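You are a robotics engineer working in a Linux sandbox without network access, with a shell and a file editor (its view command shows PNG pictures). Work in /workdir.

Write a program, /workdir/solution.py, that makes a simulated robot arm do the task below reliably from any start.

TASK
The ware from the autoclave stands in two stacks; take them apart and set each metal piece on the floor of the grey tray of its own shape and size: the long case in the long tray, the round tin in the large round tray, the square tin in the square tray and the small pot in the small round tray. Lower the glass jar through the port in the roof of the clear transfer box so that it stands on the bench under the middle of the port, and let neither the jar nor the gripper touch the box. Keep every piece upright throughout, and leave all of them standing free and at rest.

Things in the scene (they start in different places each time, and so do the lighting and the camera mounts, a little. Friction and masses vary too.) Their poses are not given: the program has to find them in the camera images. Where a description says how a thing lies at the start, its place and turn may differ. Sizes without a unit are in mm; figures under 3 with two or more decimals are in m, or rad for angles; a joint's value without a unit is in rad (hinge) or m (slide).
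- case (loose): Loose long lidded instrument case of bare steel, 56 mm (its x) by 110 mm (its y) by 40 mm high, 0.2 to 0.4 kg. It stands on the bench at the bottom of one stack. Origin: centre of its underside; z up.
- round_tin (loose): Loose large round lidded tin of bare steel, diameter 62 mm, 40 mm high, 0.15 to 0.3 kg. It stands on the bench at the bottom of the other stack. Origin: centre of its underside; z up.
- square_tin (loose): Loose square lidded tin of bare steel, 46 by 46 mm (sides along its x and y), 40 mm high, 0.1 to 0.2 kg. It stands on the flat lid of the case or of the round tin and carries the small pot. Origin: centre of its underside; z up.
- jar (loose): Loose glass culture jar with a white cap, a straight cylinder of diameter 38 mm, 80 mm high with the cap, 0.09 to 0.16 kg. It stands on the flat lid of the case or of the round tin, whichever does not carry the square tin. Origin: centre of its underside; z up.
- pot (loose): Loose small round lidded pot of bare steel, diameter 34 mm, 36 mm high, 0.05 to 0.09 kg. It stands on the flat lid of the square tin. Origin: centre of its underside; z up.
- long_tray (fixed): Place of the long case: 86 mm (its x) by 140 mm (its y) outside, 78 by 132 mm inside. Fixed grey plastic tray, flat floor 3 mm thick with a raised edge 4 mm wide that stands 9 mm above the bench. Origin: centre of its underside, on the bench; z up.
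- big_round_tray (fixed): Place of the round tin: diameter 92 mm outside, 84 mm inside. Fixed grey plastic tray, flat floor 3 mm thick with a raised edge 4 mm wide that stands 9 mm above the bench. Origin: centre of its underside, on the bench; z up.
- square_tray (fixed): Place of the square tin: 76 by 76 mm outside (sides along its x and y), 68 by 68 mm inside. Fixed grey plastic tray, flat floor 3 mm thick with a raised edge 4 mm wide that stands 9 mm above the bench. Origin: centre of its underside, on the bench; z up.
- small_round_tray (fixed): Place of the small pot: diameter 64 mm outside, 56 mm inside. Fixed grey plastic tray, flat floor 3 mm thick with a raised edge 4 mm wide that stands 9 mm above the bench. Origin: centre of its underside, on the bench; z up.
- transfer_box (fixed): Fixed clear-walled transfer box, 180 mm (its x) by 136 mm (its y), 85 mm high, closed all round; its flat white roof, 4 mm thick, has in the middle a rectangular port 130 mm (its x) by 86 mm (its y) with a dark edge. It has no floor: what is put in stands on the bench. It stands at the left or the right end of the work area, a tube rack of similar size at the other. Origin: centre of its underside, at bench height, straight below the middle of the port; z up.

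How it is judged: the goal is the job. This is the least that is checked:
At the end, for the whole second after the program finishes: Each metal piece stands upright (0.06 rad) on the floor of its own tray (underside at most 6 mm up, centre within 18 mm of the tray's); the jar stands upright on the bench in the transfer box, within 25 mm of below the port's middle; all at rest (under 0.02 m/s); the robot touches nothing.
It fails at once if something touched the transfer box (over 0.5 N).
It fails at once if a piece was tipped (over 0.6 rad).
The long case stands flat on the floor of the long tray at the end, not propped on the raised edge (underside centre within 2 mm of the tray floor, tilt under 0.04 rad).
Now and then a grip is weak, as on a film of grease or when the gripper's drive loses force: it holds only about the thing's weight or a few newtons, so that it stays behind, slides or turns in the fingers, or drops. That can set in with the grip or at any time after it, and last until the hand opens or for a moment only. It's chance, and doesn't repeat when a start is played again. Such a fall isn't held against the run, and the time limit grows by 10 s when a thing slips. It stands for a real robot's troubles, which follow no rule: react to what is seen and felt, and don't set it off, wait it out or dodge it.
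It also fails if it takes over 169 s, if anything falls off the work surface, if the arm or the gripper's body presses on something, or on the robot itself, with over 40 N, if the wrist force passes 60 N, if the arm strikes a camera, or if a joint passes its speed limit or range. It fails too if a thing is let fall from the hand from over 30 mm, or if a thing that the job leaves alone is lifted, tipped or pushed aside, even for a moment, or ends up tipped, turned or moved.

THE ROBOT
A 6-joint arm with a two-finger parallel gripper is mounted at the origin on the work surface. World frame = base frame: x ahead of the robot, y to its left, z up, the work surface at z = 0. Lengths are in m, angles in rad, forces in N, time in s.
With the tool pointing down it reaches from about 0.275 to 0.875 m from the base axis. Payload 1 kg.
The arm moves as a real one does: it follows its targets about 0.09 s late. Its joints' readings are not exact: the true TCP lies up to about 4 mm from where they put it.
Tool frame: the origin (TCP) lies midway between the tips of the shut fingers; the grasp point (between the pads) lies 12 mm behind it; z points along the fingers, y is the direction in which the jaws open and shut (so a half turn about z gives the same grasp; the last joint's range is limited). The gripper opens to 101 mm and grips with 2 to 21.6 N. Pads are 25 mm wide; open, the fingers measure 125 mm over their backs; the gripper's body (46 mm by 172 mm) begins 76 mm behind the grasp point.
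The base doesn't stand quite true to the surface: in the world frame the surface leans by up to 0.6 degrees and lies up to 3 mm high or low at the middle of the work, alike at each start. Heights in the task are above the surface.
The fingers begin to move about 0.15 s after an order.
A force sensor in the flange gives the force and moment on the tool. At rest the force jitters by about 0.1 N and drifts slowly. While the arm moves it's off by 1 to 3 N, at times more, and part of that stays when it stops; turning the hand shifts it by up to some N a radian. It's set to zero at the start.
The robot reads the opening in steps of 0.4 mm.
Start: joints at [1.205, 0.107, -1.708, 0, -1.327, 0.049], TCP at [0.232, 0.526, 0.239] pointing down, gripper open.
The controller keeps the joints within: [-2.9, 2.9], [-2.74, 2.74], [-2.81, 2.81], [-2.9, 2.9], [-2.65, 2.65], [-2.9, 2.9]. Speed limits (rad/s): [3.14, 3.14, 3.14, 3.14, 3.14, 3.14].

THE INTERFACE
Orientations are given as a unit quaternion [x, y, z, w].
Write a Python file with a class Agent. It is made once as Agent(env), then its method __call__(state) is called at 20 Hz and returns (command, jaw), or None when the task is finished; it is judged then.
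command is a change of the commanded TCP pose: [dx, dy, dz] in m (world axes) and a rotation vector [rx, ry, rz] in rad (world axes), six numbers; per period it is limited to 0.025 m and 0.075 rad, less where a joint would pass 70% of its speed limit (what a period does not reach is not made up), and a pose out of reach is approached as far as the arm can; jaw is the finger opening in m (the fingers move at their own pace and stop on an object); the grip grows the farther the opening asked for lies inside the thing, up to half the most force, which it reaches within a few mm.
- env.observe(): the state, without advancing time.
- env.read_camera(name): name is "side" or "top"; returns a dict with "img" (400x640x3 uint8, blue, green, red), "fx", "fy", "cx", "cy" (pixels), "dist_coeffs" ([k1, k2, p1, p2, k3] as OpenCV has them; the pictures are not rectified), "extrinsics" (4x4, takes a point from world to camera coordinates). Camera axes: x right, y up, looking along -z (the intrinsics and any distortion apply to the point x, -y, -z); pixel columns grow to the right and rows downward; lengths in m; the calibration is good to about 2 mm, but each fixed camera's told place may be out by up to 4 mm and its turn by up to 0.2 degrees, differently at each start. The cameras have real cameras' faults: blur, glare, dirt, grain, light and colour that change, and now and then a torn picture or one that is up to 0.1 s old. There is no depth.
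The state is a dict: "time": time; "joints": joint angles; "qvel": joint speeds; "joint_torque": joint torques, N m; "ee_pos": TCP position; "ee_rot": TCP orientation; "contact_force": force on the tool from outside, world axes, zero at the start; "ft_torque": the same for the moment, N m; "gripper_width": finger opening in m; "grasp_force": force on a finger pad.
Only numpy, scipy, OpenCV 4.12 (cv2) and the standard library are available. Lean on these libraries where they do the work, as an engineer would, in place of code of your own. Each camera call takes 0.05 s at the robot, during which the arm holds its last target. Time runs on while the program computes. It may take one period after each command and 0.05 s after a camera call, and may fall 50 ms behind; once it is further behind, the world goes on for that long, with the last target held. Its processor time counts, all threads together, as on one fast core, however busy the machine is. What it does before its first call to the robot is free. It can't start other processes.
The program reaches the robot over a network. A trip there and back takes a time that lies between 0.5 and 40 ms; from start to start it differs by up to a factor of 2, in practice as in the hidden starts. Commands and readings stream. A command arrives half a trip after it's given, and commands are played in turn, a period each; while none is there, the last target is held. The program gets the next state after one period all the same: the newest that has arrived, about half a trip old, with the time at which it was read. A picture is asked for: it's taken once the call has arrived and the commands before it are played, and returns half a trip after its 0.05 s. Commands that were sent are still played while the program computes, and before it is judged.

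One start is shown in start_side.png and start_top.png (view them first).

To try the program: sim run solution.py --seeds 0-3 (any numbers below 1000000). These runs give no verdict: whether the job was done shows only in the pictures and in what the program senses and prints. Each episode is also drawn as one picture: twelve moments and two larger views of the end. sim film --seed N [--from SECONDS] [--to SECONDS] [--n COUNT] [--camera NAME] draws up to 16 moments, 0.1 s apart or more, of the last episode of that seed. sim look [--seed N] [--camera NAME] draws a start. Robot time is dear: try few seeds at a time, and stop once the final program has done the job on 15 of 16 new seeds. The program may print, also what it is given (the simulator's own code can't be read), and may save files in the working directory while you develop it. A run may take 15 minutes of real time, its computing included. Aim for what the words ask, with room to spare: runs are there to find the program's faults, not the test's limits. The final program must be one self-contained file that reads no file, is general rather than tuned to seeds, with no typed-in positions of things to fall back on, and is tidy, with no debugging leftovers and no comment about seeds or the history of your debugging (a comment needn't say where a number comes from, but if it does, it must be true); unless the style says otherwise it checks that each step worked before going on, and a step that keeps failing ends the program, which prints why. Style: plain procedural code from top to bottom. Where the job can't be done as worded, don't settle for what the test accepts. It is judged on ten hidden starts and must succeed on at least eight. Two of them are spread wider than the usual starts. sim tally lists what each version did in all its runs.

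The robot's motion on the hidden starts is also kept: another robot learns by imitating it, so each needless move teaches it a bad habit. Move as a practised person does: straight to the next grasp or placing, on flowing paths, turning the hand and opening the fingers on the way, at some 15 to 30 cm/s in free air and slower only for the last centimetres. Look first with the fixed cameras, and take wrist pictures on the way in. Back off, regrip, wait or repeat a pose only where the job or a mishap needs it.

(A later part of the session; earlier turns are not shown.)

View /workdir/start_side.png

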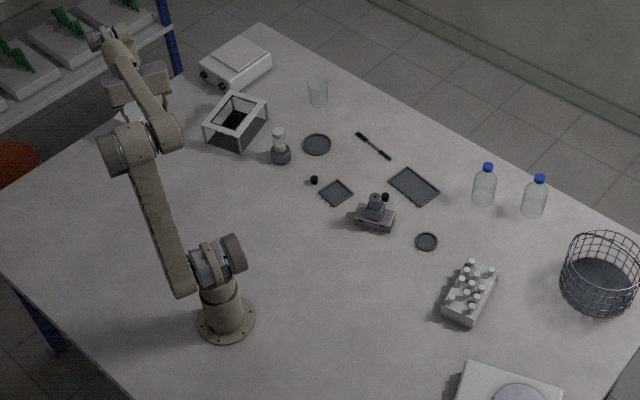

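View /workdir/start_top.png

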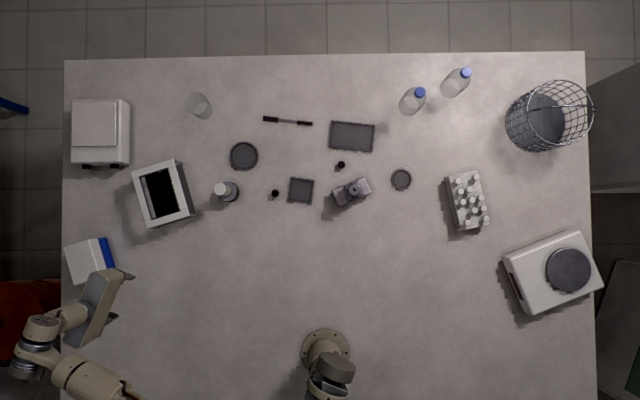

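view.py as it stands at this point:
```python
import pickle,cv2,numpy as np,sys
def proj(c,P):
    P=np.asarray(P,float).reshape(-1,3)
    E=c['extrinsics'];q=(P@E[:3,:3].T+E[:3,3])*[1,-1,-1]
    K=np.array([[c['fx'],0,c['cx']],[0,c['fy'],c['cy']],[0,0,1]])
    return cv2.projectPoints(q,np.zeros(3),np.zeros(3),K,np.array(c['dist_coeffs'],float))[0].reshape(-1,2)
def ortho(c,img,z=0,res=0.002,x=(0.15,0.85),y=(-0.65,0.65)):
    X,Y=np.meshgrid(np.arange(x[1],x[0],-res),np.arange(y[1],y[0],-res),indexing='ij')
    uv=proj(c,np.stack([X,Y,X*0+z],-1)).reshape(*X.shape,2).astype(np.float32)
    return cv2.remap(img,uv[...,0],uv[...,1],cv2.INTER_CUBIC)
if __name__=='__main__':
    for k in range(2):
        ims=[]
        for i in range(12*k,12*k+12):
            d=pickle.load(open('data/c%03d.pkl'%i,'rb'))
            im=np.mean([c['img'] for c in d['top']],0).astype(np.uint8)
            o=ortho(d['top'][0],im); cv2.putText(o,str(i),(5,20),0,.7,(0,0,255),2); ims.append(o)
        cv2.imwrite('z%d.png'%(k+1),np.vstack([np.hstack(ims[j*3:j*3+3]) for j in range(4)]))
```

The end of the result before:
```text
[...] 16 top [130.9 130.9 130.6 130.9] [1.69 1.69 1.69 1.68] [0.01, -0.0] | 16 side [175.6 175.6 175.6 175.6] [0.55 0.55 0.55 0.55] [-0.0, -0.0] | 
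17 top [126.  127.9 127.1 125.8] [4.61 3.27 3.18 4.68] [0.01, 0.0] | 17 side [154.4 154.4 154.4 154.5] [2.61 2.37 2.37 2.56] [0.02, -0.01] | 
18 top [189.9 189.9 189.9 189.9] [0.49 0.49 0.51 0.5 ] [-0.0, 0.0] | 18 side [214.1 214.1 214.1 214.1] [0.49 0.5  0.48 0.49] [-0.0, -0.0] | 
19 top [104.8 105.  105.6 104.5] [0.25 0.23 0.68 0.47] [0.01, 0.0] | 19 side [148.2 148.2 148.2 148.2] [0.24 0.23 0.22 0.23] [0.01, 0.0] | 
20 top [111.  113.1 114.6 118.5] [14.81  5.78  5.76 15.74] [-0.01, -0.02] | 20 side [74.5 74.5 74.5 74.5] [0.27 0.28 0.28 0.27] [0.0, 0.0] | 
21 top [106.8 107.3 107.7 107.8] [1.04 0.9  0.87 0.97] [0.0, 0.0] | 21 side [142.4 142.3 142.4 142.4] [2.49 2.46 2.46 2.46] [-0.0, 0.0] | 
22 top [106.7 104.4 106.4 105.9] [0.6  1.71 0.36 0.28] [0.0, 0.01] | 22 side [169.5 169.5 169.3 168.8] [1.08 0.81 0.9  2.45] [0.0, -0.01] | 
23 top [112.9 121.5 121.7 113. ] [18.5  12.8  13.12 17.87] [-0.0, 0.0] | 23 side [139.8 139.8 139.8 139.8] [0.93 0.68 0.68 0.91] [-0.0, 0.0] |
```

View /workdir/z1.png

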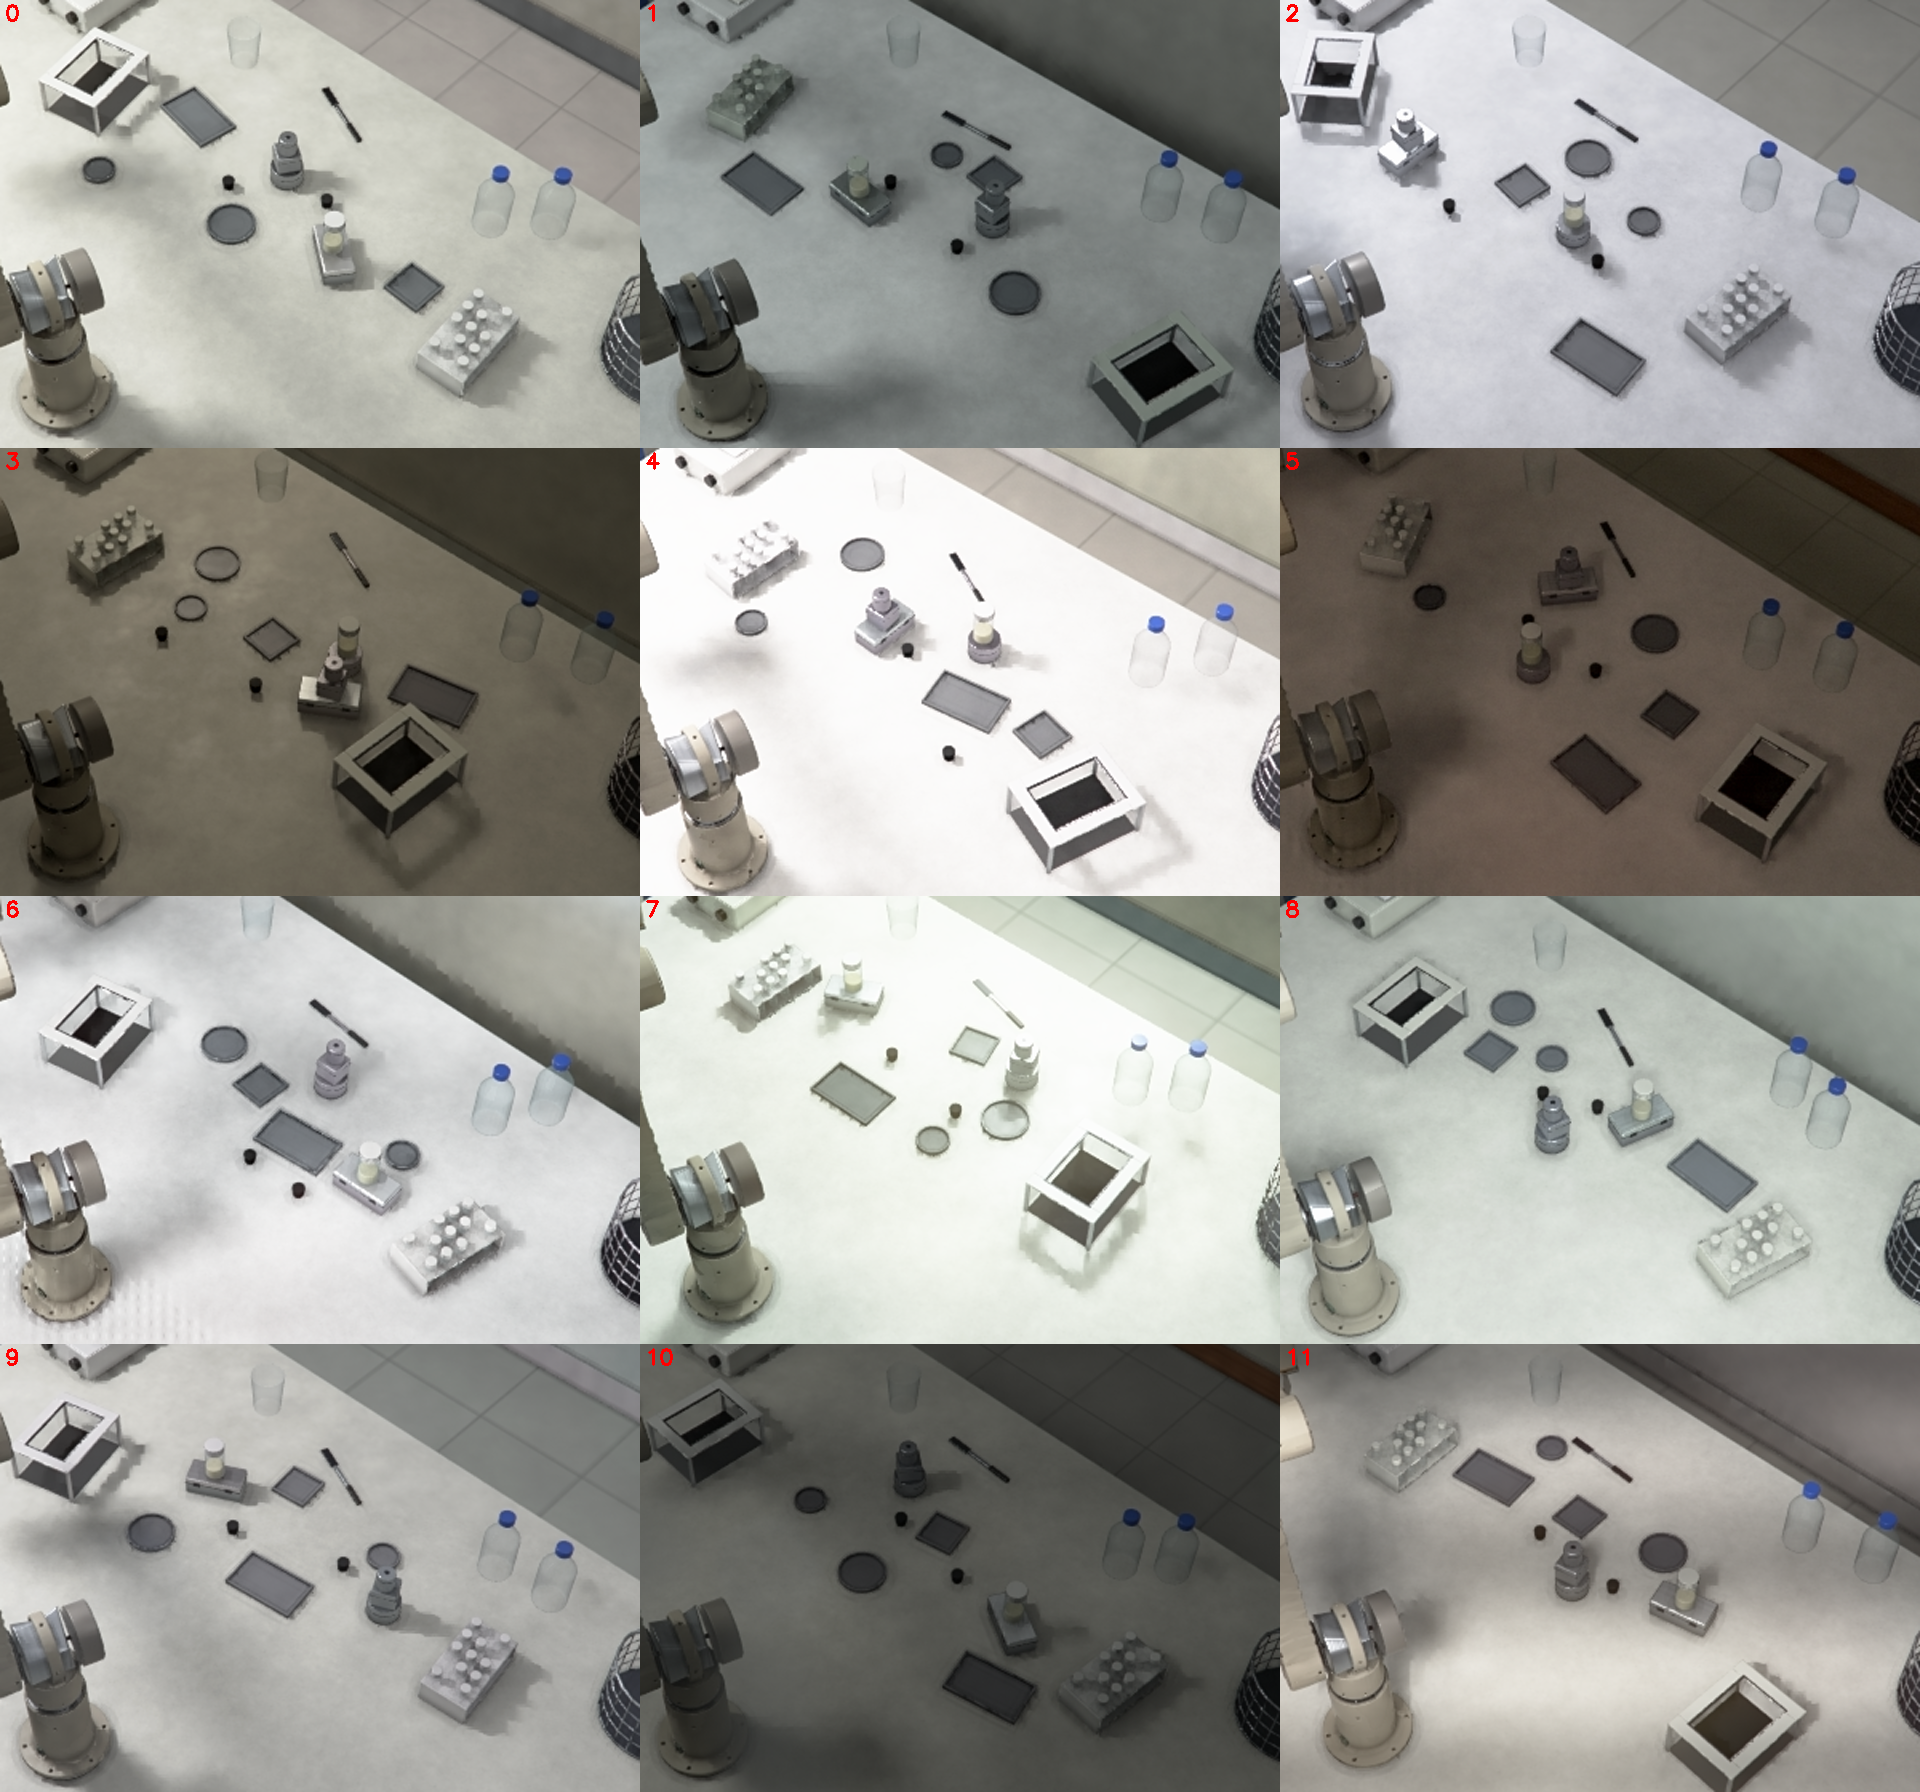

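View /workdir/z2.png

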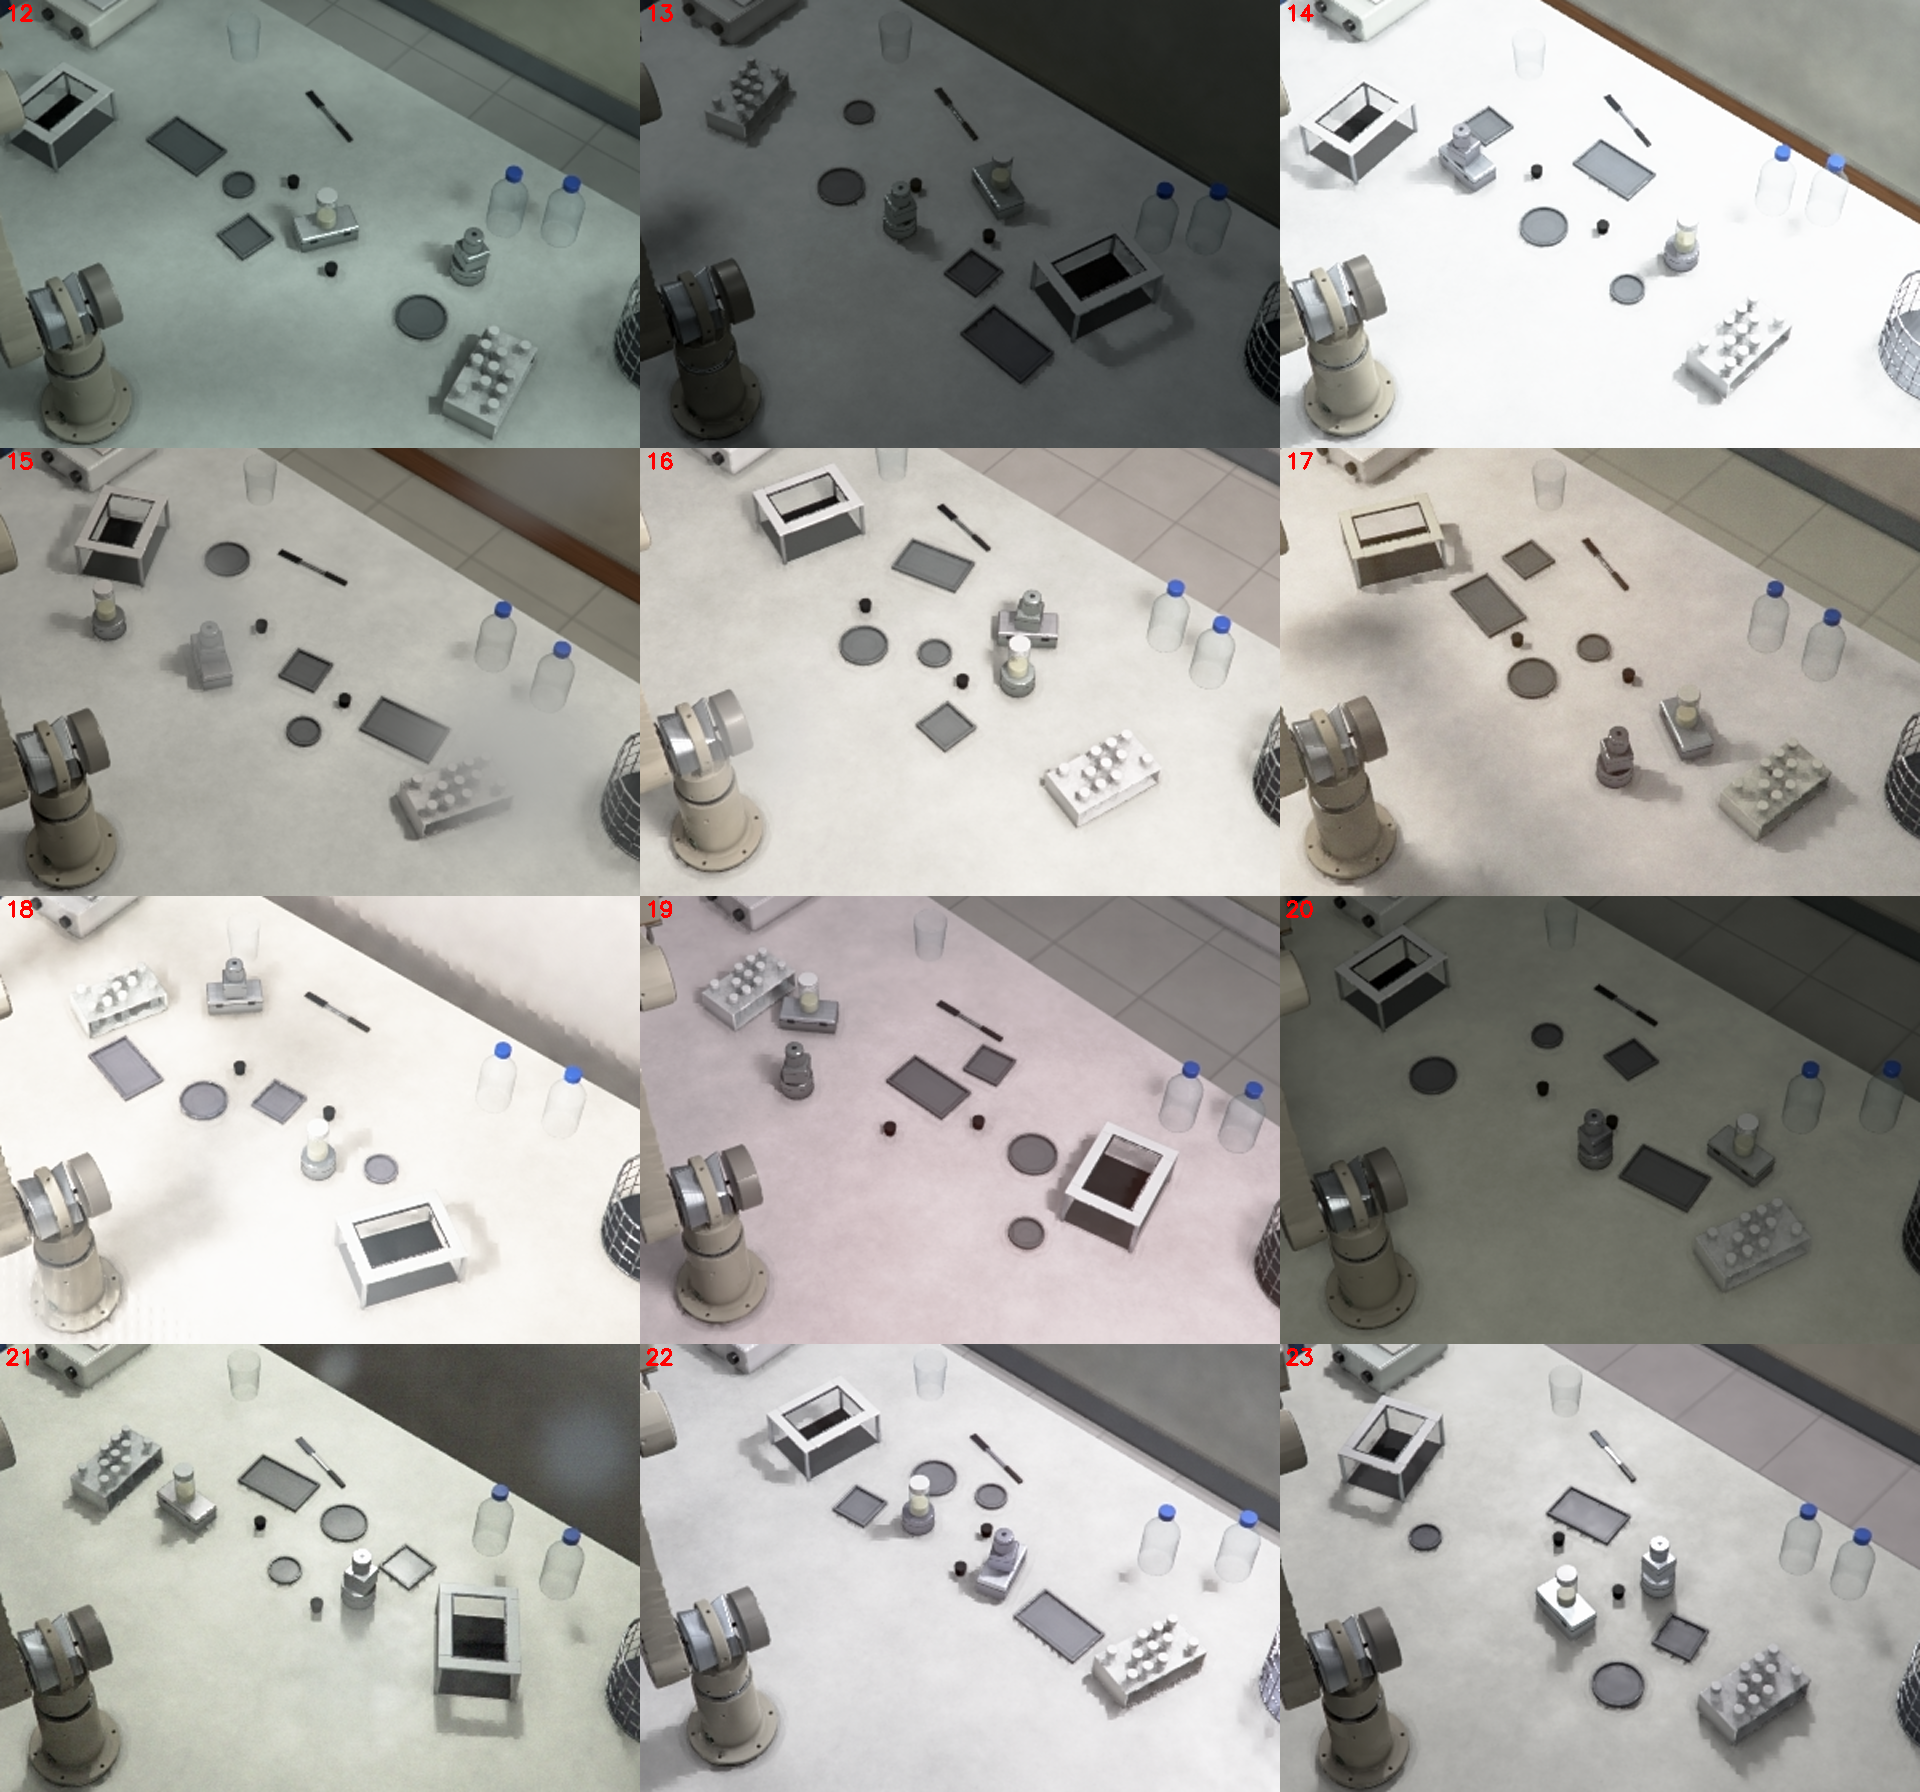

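```bash
cd /workdir; cat > v3.py <<'E'
from view import *
# hand-read stack places from the mosaic, only for viewing
pos={0:[(298,122),(398,168)],1:[(376,135),(263,196)],2:[(171,203),(358,172)],3:[(393,177),(374,130)],5:[(272,108),(316,200)],7:[(373,90),(178,117)],9:[(433,137),(212,132)],11:[(347,200),(442,153)],13:[(312,184),(356,92)],15:[(270,206),(165,240)],18:[(200,88),(395,193)],22:[(388,148),(289,153)]}
rows=[]
for i,ps in pos.items():
    d=pickle.load(open('data/c%03d.pkl'%i,'rb'));r=[]
    for (u,v) in ps:
        P=[0.85-v*.002,0.65-u*.002,0.05]
        for n in('top','side'):
            im=np.mean([c['img'] for c in d[n]],0).astype(np.float32)
            q=proj(d[n][0],P)[0]
            p=cv2.getRectSubPix(im,(60,60),tuple(q));p=cv2.resize(p,None,fx=4,fy=4,interpolation=cv2.INTER_CUBIC)
            r.append(np.clip(p*210/np.percentile(p,90),0,255).astype(np.uint8))
    rows.append(np.hstack(r))
cv2.imwrite('z1.png',np.hstack([np.vstack(rows[:6]),np.vstack(rows[6:])]))
E
python3 v3.py
```

View /workdir/z1.png

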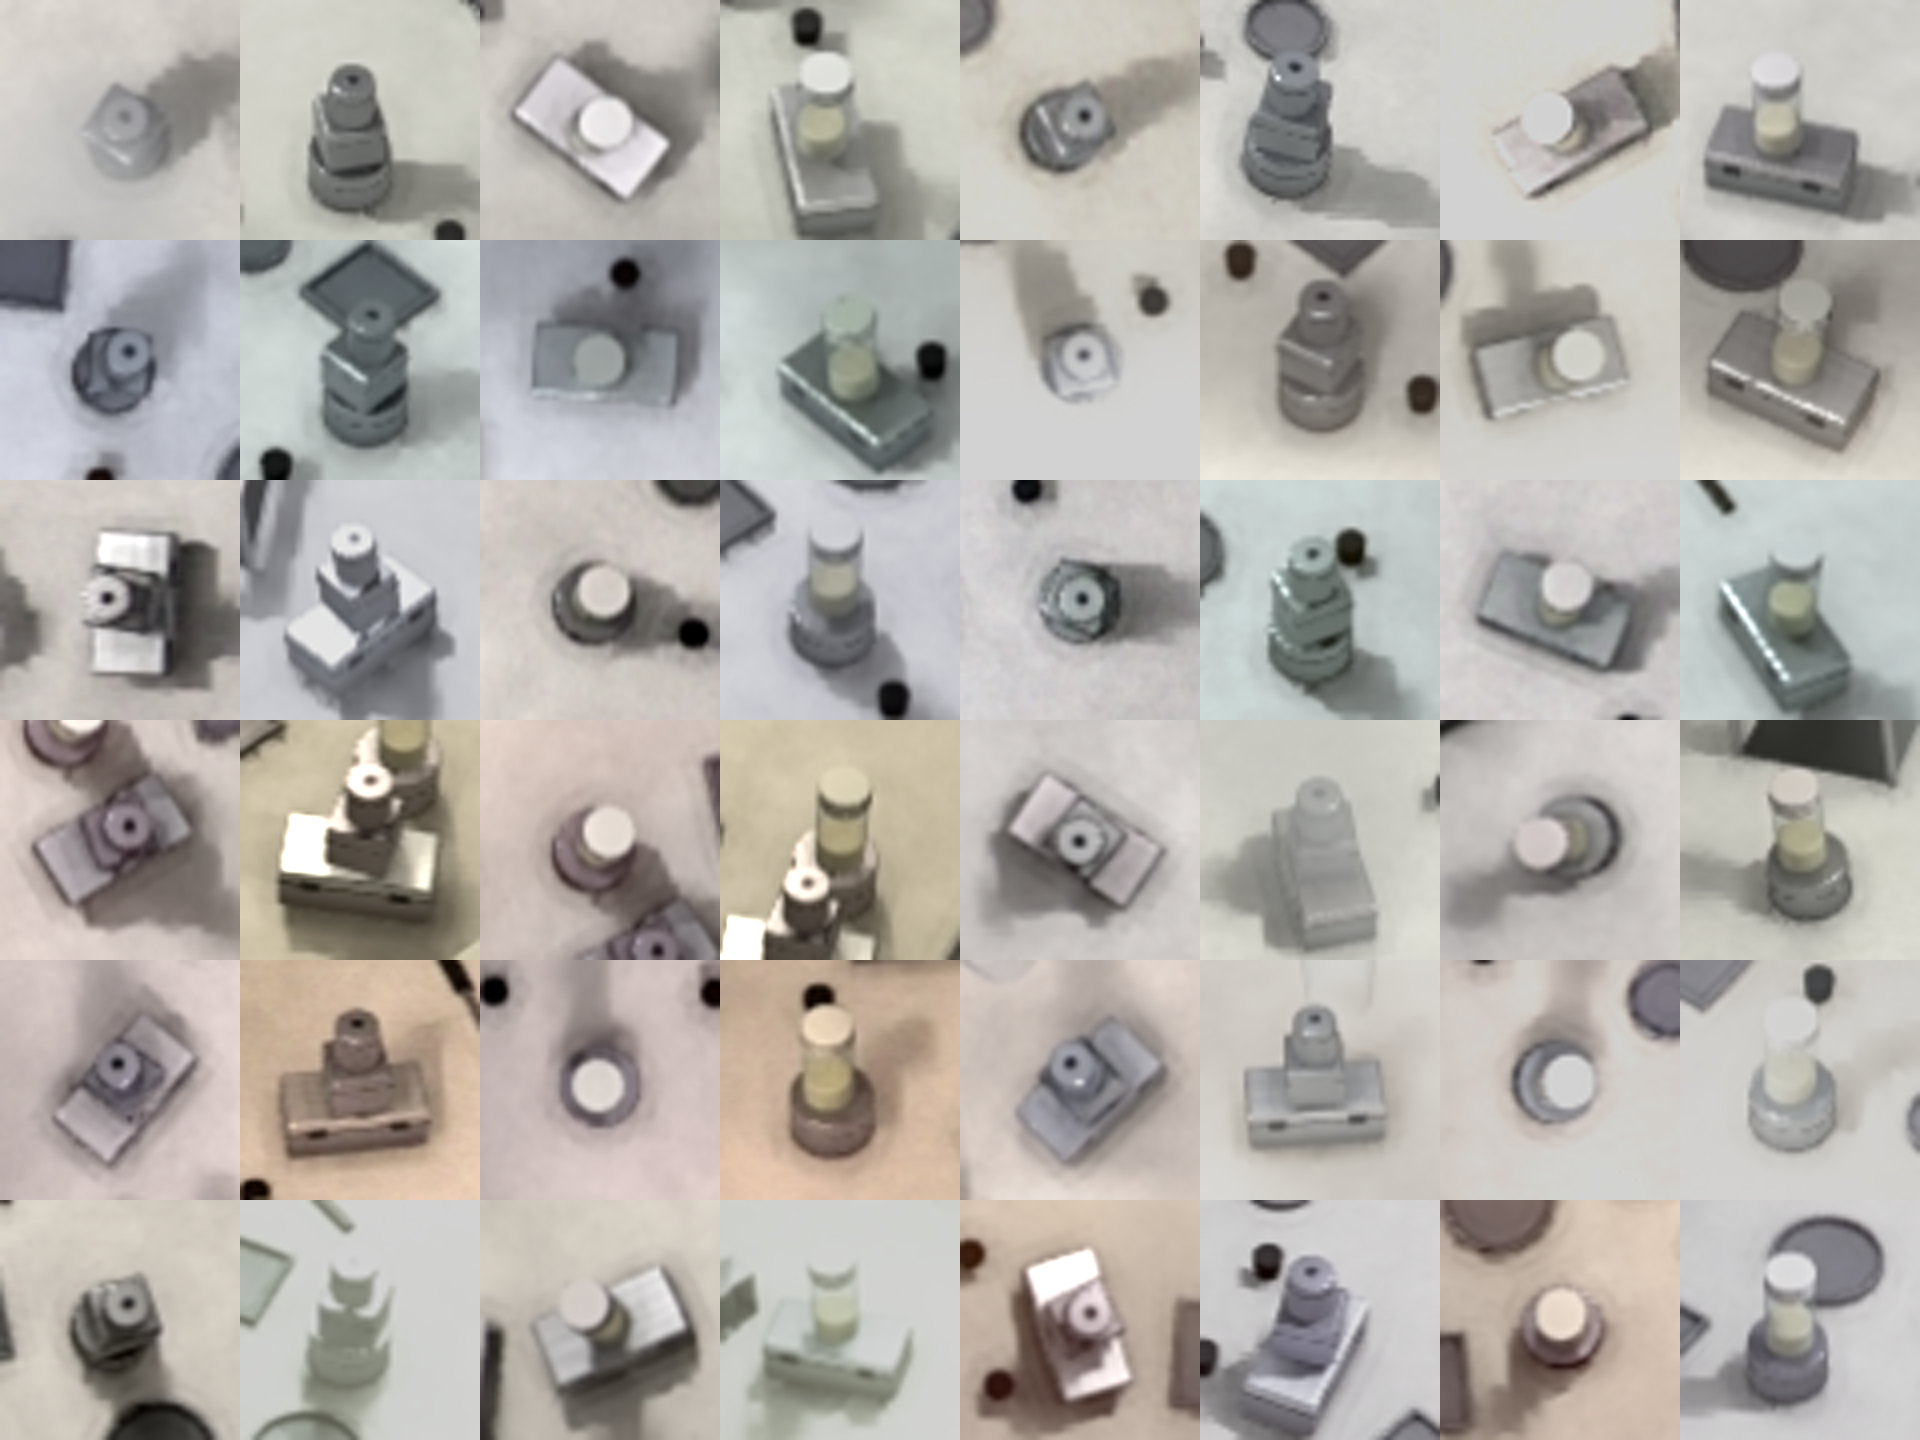

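```bash
cd /workdir; cat > per.py <<'E'
import cv2
import numpy as np
from scipy import fft
cv2.setNumThreads(1)
SIZE = {
    "case": ((0.028, 0.055), 0.040), "round_tin": ((0.031,), 0.040), "square_tin": ((0.023, 0.023), 0.040),
    "jar": ((0.019,), 0.080), "pot": ((0.017,), 0.036),
    "long_tray": ((0.043, 0.070), 0.009), "big_round_tray": ((0.046,), 0.009),
    "square_tray": ((0.038, 0.038), 0.009), "small_round_tray": ((0.032,), 0.009),
    "box": ((0.090, 0.068), 0.085)}
ZOOM=2
def make_view(frames):
    f=frames[0]
    img=np.median([x['img'] for x in frames],0).astype(np.float32)
    K=np.array([[f['fx'],0,f['cx']],[0,f['fy'],f['cy']],[0,0,1]])
    K2=np.diag([ZOOM,ZOOM,1.])@K
    m=cv2.initUndistortRectifyMap(K,np.array(f['dist_coeffs'],float),None,K2,(640*ZOOM,400*ZOOM),cv2.CV_32FC1)
    grey=cv2.remap(np.log(img.mean(2)+10),*m,cv2.INTER_CUBIC,borderMode=cv2.BORDER_REPLICATE)
    E=np.diag([1,-1,-1,1.])@f['extrinsics']
    g=cv2.GaussianBlur(grey,(0,0),1.0)
    gx=cv2.Sobel(g,cv2.CV_32F,1,0,scale=ZOOM/8);gy=cv2.Sobel(g,cv2.CV_32F,0,1,scale=ZOOM/8)
    mag=cv2.magnitude(gx,gy)+0.05
    return dict(K=K2,E=E,P=K2@E[:3],eye=np.linalg.inv(E)[:3,3],grey=grey,grad=cv2.merge([gx/mag,gy/mag]),
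        col=cv2.remap(img,*m,cv2.INTER_CUBIC))
def project(v,p):
    q=p@v['P'][:,:3].T+v['P'][:,3]
    return q[...,:2]/q[...,2:]
CELL=0.003;X0,Y0=0.12,-0.72;NX,NY=256,480
def plan_view(v,img,z):
    H=v['P']@np.array([[0,CELL,X0],[CELL,0,Y0],[0,0,z],[0,0,1]])
    return cv2.warpPerspective(img,H,(NY,NX),flags=cv2.INTER_LINEAR|cv2.WARP_INVERSE_MAP,borderMode=cv2.BORDER_REPLICATE)
E
cat > v4.py <<'E'
from per import *
import pickle
ims=[]
for i in (1,4,7,12,19,23):
    d=pickle.load(open('data/c%03d.pkl'%i,'rb'));r=[]
    for n in('top','side'):
        v=make_view(d[n][:3])
        q=project(v,np.array([0,0,0.])); 
        p=cv2.getRectSubPix(v['col'],(160,160),tuple(q)); r.append(cv2.resize(np.clip(p*200/np.percentile(p,90),0,255),None,fx=2,fy=2).astype(np.uint8))
        q=project(v,np.array([0.229,0.52,0.29])); 
        p=cv2.getRectSubPix(v['col'],(240,240),tuple(q)); r.append(cv2.resize(np.clip(p*200/np.percentile(p,90),0,255),(320,320)).astype(np.uint8))
    ims.append(np.vstack(r))
cv2.imwrite('z1.png',np.hstack(ims))
print(d['state'])
E
python3 v4.py
```

View /workdir/z1.png

```text
{'time': 0.0, 'joints': array([ 1.20487985,  0.10649736, -1.72186325,  0.00255375, -1.32666343,
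        0.04900305]), 'qvel': array([ 0.00205971,  0.00416398, -0.00348995,  0.00165317,  0.00086062,
       -0.00074041]), 'joint_torque': array([  0.05203944, -17.22413783,  13.56033719,  -0.59441868,
        -0.03376651,   0.09676829]), 'ee_pos': array([0.2289186 , 0.5207921 , 0.23104819]), 'ee_rot': array([ 0.83774426,  0.54602008, -0.00616416,  0.00293819]), 'contact_force': array([0., 0., 0.]), 'ft_torque': array([-0.00515574,  0.00328738, -0.00743942]), 'grasp_force': 0.0, 'gripper_width': 0.100875}
```

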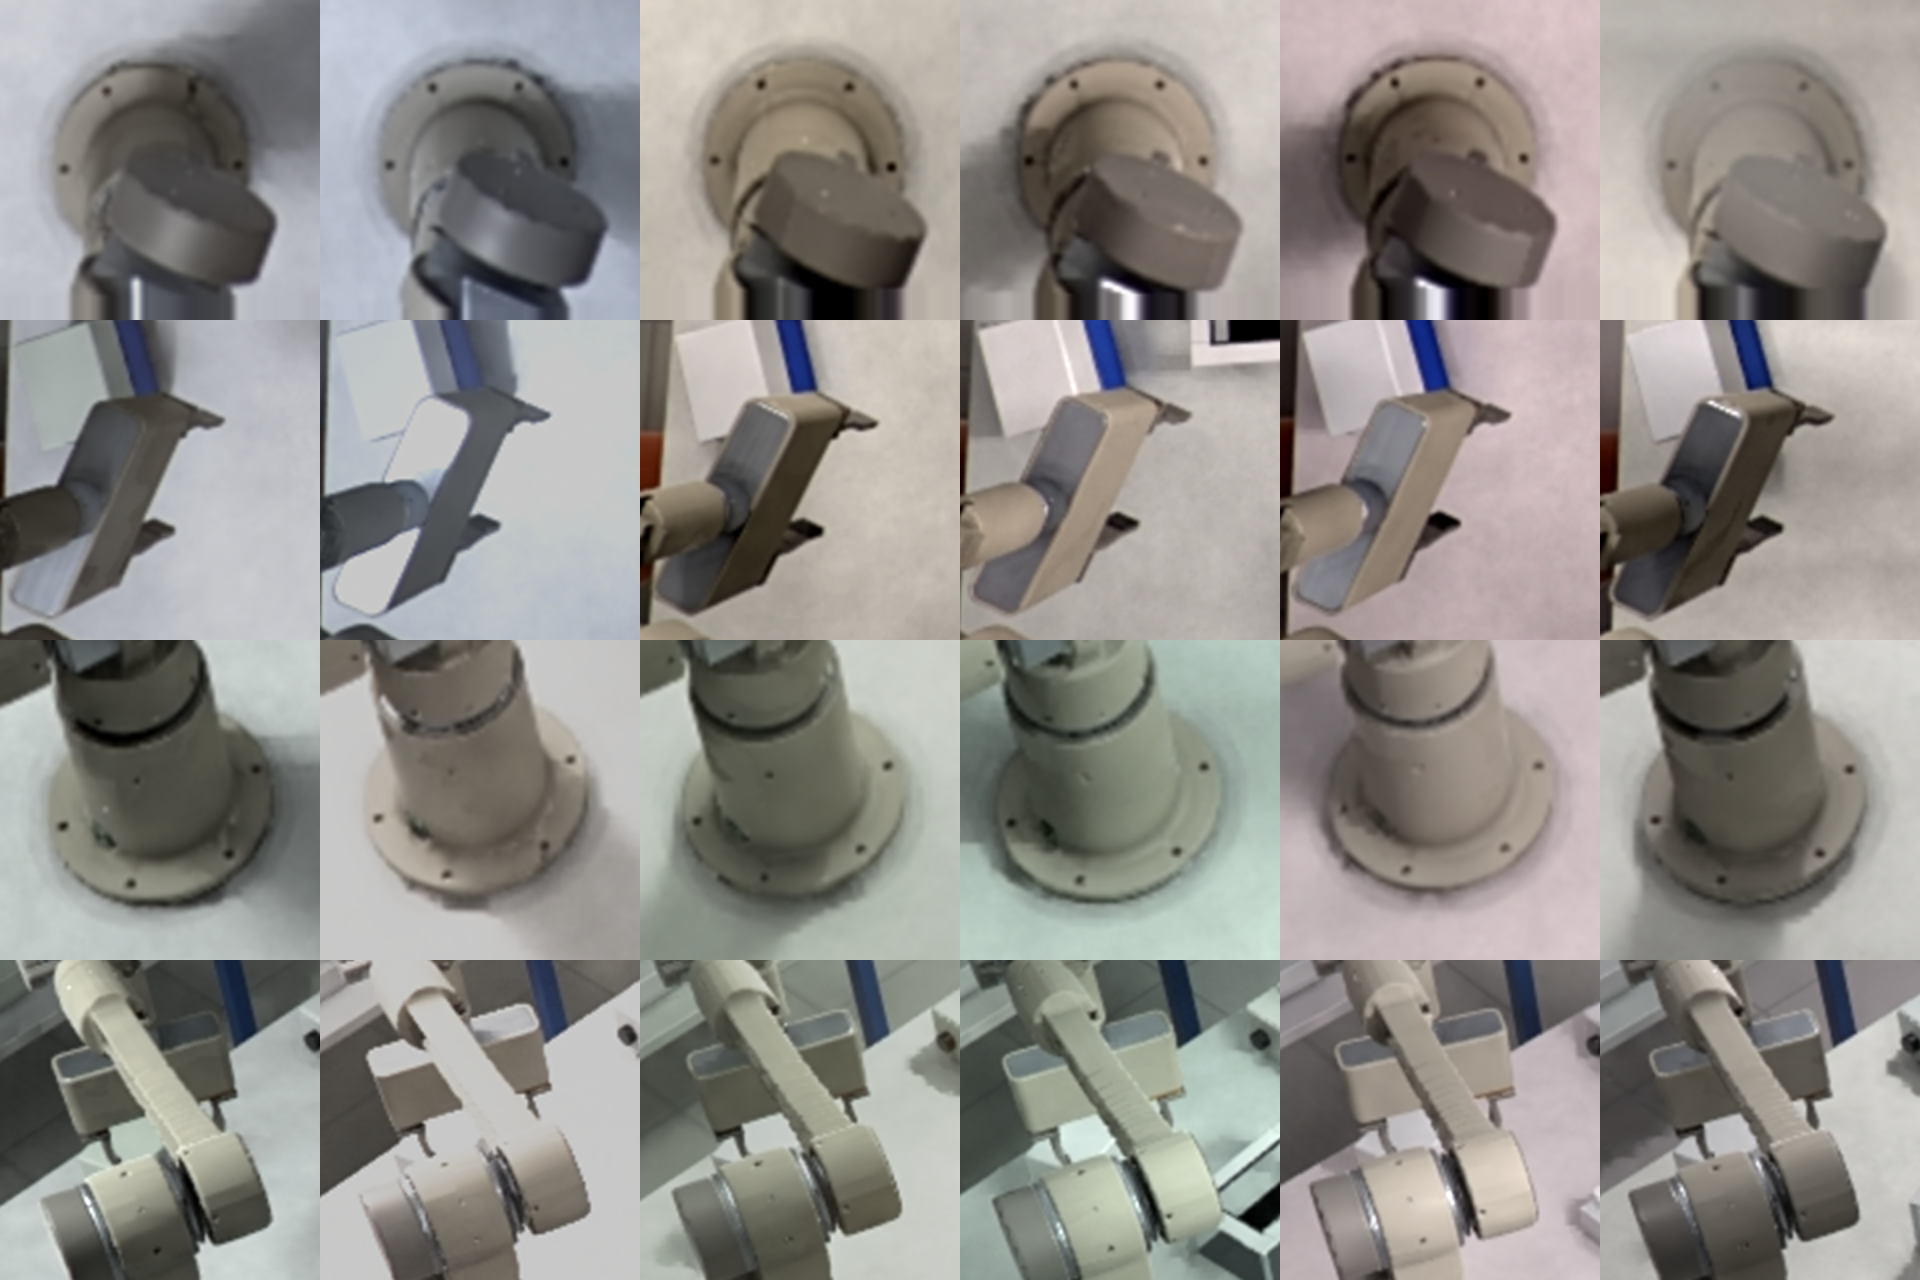

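```bash
cd /workdir; cat > bolts.py <<'E'
from per import *
import pickle
from scipy.optimize import least_squares
def sample(img,uv):
    uv=uv.astype(np.float32)
    return cv2.remap(img,uv.reshape(-1,uv.shape[-2],2),None,cv2.INTER_LINEAR).reshape(uv.shape[:-1]+img.shape[2:])
A={'top':np.radians([-90,-30,30,90]),'side':np.radians([-90,-150,150,90])}
obs=[]
for i in range(24):
    d=pickle.load(open('data/c%03d.pkl'%i,'rb'))
    for n in A:
        v=make_view(d[n][:3])
        dog=cv2.GaussianBlur(v['grey'],(0,0),3.5)-cv2.GaussianBlur(v['grey'],(0,0),1.3)
        a=A[n];P=np.c_[.066*np.cos(a),.066*np.sin(a),a*0+.012]
        uv=project(v,P)
        s=np.arange(-10,10.1,.5);S=np.stack(np.meshgrid(s,s),-1).reshape(-1,1,2)
        sc=np.sqrt(np.maximum(sample(dog,uv+S),0)).mean(1);b=S[sc.argmax()]
        s=np.arange(-3,3.1,.1);S2=np.stack(np.meshgrid(s,s),-1).reshape(-1,1,2)
        k=sample(dog,uv+b+S2).argmax(0);m=uv+b+S2[k,0]
        print(i,n,b,sc.max().round(2),np.sort(sc)[len(sc)*9//10].round(2),(m-uv-b).round(1).ravel())
        obs.append((n,{'P':v['P']},m))
def res(p):
    r=[]
    for n,v,m in obs:
        a=A[n];e=m-project(v,np.c_[p[0]*np.cos(a),p[0]*np.sin(a),a*0+p[1]])
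        r+=list((e-e.mean(0)).ravel())+list(e.mean(0)*.2)
    return r
p=least_squares(res,[.066,.012],loss='soft_l1',x_scale=.001).x;print(p)
for nn in A:
    a=A[nn];e=np.array([(m-project(v,np.c_[p[0]*np.cos(a),p[0]*np.sin(a),a*0+p[1]])).mean(0) for n,v,m in obs if n==nn]);print(nn,e.mean(0),e.std(0))
E
python3 bolts.py
```

```text
0 top [[-2. -3.]] 0.69 0.2 [-0.2 -0.1  0.3  0.4  0.8  0.1  1.  -0.5]
0 side [[-2.5  2.5]] 0.48 0.19 [-0.3 -0.3  0.1 -0.5  0.3 -0.2  3.  -3. ]
1 top [[-4.5  1. ]] 0.59 0.18 [ 0.1 -0.5  0.   0.   0.7  0.2  0.9 -0.2]
1 side [[2. 2.]] 0.55 0.22 [-1.1  1.1 -0.5  1.1 -0.1  1.1  3.  -1.4]
2 top [[-0.5 -4. ]] 0.74 0.19 [-0.9  0.  -0.5  0.   0.   0.3  0.5 -0.3]
2 side [[ 1.5 -5.5]] 0.53 0.22 [-0.9 -0.1 -0.2  0.   0.4  0.6  0.3 -0.4]
3 top [[ 1.  -0.5]] 0.61 0.18 [-1.5  0.5  0.3  0.   0.4 -0.7  0.8 -1. ]
3 side [[3.5 2.5]] 0.53 0.24 [-0.8  0.   0.5  0.1  0.6  0.   3.  -2.9]
4 top [[-1.5 -0.5]] 0.61 0.18 [-0.9 -0.1 -0.3  0.3  0.5  0.4  0.  -0.8]
4 side [[-0.5 -1.5]] 0.52 0.19 [-1.   0.8 -0.6  0.6 -0.1  0.3  3.  -3. ]
5 top [[-1.  1.]] 0.57 0.17 [ 0.   0.1 -0.4  0.6  0.3 -0.5  0.7 -0.1]
5 side [[-3.  1.]] 0.56 0.24 [-0.8  0.8  0.   0.5  0.2  0.8  0.9 -2.1]
6 top [[2.  0.5]] 0.68 0.22 [-0.1 -0.8 -0.6  0.   0.1  0.6  0.4  0.3]
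6 side [[ 2. -2.]] 0.46 0.21 [-0.5  0.6 -0.1 -0.2  0.4 -0.3  3.  -3. ]
7 top [[ 1.5 -0.5]] 0.74 0.2 [-0.7  0.  -0.3  0.4  0.   0.   0.4 -0.7]
7 side [[-2.  1.]] 0.42 0.23 [-0.8  0.2  0.4 -0.1  0.2  0.7  3.  -3. ]
8 top [[ 0.5 -0.5]] 0.66 0.2 [-0.6 -0.6 -0.6  0.2  0.  -0.1  0.8 -0.2]
8 side [[2.5 6.5]] 0.37 0.15 [ 0.2 -0.1 -0.1 -0.3  0.8 -0.2  3.  -2.5]
9 top [[-2.  -4.5]] 0.6 0.17 [-0.4 -0.3 -0.4  0.9  0.3  0.8  0.2  0.3]
9 side [[-6.   0.5]] 0.49 0.19 [-1.1 -0.2 -0.7  0.2  0.   0.2  3.  -2. ]
10 top [[-0.5 -1. ]] 0.67 0.19 [-0.5 -0.1 -0.1 -0.2  0.6  0.8  0.  -0.1]
10 side [[-6. -2.]] 0.41 0.2 [ 0.6  0.5  0.8  0.1  1.3  1.  -0.2 -3. ]
11 top [[1. 3.]] 0.38 0.16 [-0.7 -0.2 -0.5  0.3  0.8  0.3  0.3 -0.2]
11 side [[-1.  -0.5]] 0.38 0.17 [-0.4  0.3  1.  -0.1  0.3  0.   3.  -2.9]
12 top [[-2.  -1.5]] 0.68 0.17 [-0.1 -0.9 -0.2  0.   0.6  0.  -0.2 -0.8]
12 side [[-4.5  2. ]] 0.47 0.17 [-0.6 -0.5  0.6  0.  -0.3  0.1  3.  -3. ]
13 top [[-1. -2.]] 0.77 0.21 [-0.7 -0.1  0.4  0.8  0.5  0.4 -0.1  0.2]
13 side [[-4.  3.]] 0.55 0.18 [-0.7  0.4  0.9  0.   1.1 -0.2 -3.  -2.7]
14 top [[-1.5  1. ]] 0.64 0.16 [ 0.   0.  -0.1  0.4  0.2  0.3 -0.3 -0.2]
14 side [[1.  2.5]] 0.41 0.18 [-1.3 -0.1  0.5 -0.8  0.  -0.2  3.  -3. ]
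15 top [[-1.  -0.5]] 0.65 0.18 [-0.7  0.1 -0.4  1.   0.1  0.8  0.5 -0.1]
15 side [[-1.  2.]] 0.56 0.21 [-0.8  0.7 -0.9  0.6  0.2  0.7  1.5 -2.6]
16 top [[2.  0.5]] 0.69 0.18 [-0.6  0.  -0.5  0.7  0.2  0.2  0.3  0. ]
16 side [[3. 1.]] 0.41 0.19 [-0.7  0.   0.3 -0.6  0.6  0.1  3.  -3. ]
17 top [[-3.  2.]] 0.68 0.18 [-0.5 -0.7 -0.4  0.   0.2 -0.1  0.6  0.1]
17 side [[0.5 1. ]] 0.43 0.16 [-0.1  0.7  0.1 -0.2  0.6  0.5  3.  -3. ]
18 top [[-1.  -1.5]] 0.55 0.18 [-1.1 -0.6 -0.3  0.   0.7 -0.5  0.3  0.3]
18 side [[-4.  -3.5]] 0.31 0.19 [-0.9 -0.1 -0.7 -0.1  0.5  0.5  3.  -3. ]
19 top [[-1.5 -3.5]] 0.66 0.19 [-0.6 -0.6  0.1  0.9  0.7  1.1  0.7 -0.4]
19 side [[ 2. -2.]] 0.37 0.2 [-1.1 -0.1  0.  -0.3  0.7  0.9  3.  -3. ]
20 top [[2.5 0.5]] 0.73 0.29 [-0.2 -0.1 -0.5  0.4  0.5  0.   0.1 -0.2]
20 side [[3.5 3. ]] 0.41 0.16 [-0.6 -0.6  0.  -0.5  0.4 -0.2  3.  -3. ]
21 top [[-3.5 -2.5]] 0.73 0.17 [-1.1 -0.5 -0.2  0.  -0.2 -0.3  0.2 -1. ]
21 side [[0.  3.5]] 0.48 0.22 [-0.8  0.   0.  -0.3  0.   0.1  3.  -2.7]
22 top [[ 1.  -0.5]] 0.63 0.16 [-0.9  0.  -0.1  0.  -0.3 -0.2  0.  -0.6]
22 side [[-3.  6.]] 0.45 0.19 [-1.   0.2  0.1 -0.9  0.   0.6  3.  -3. ]
23 top [[0. 0.]] 0.4 0.13 [-0.1 -0.8 -0.1  0.7  0.5 -0.4  0.4 -0.1]
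23 side [[-1.5  1.5]] 0.55 0.24 [-1.   0.3 -0.2  0.8 -0.1  0.8  2.3 -2.5]
[0.06583512 0.00690681]
top [-0.60982     0.31859896] [1.70027903 1.79456311]
side [-0.75640358 -1.49600641] [3.008114   2.62348331]
```

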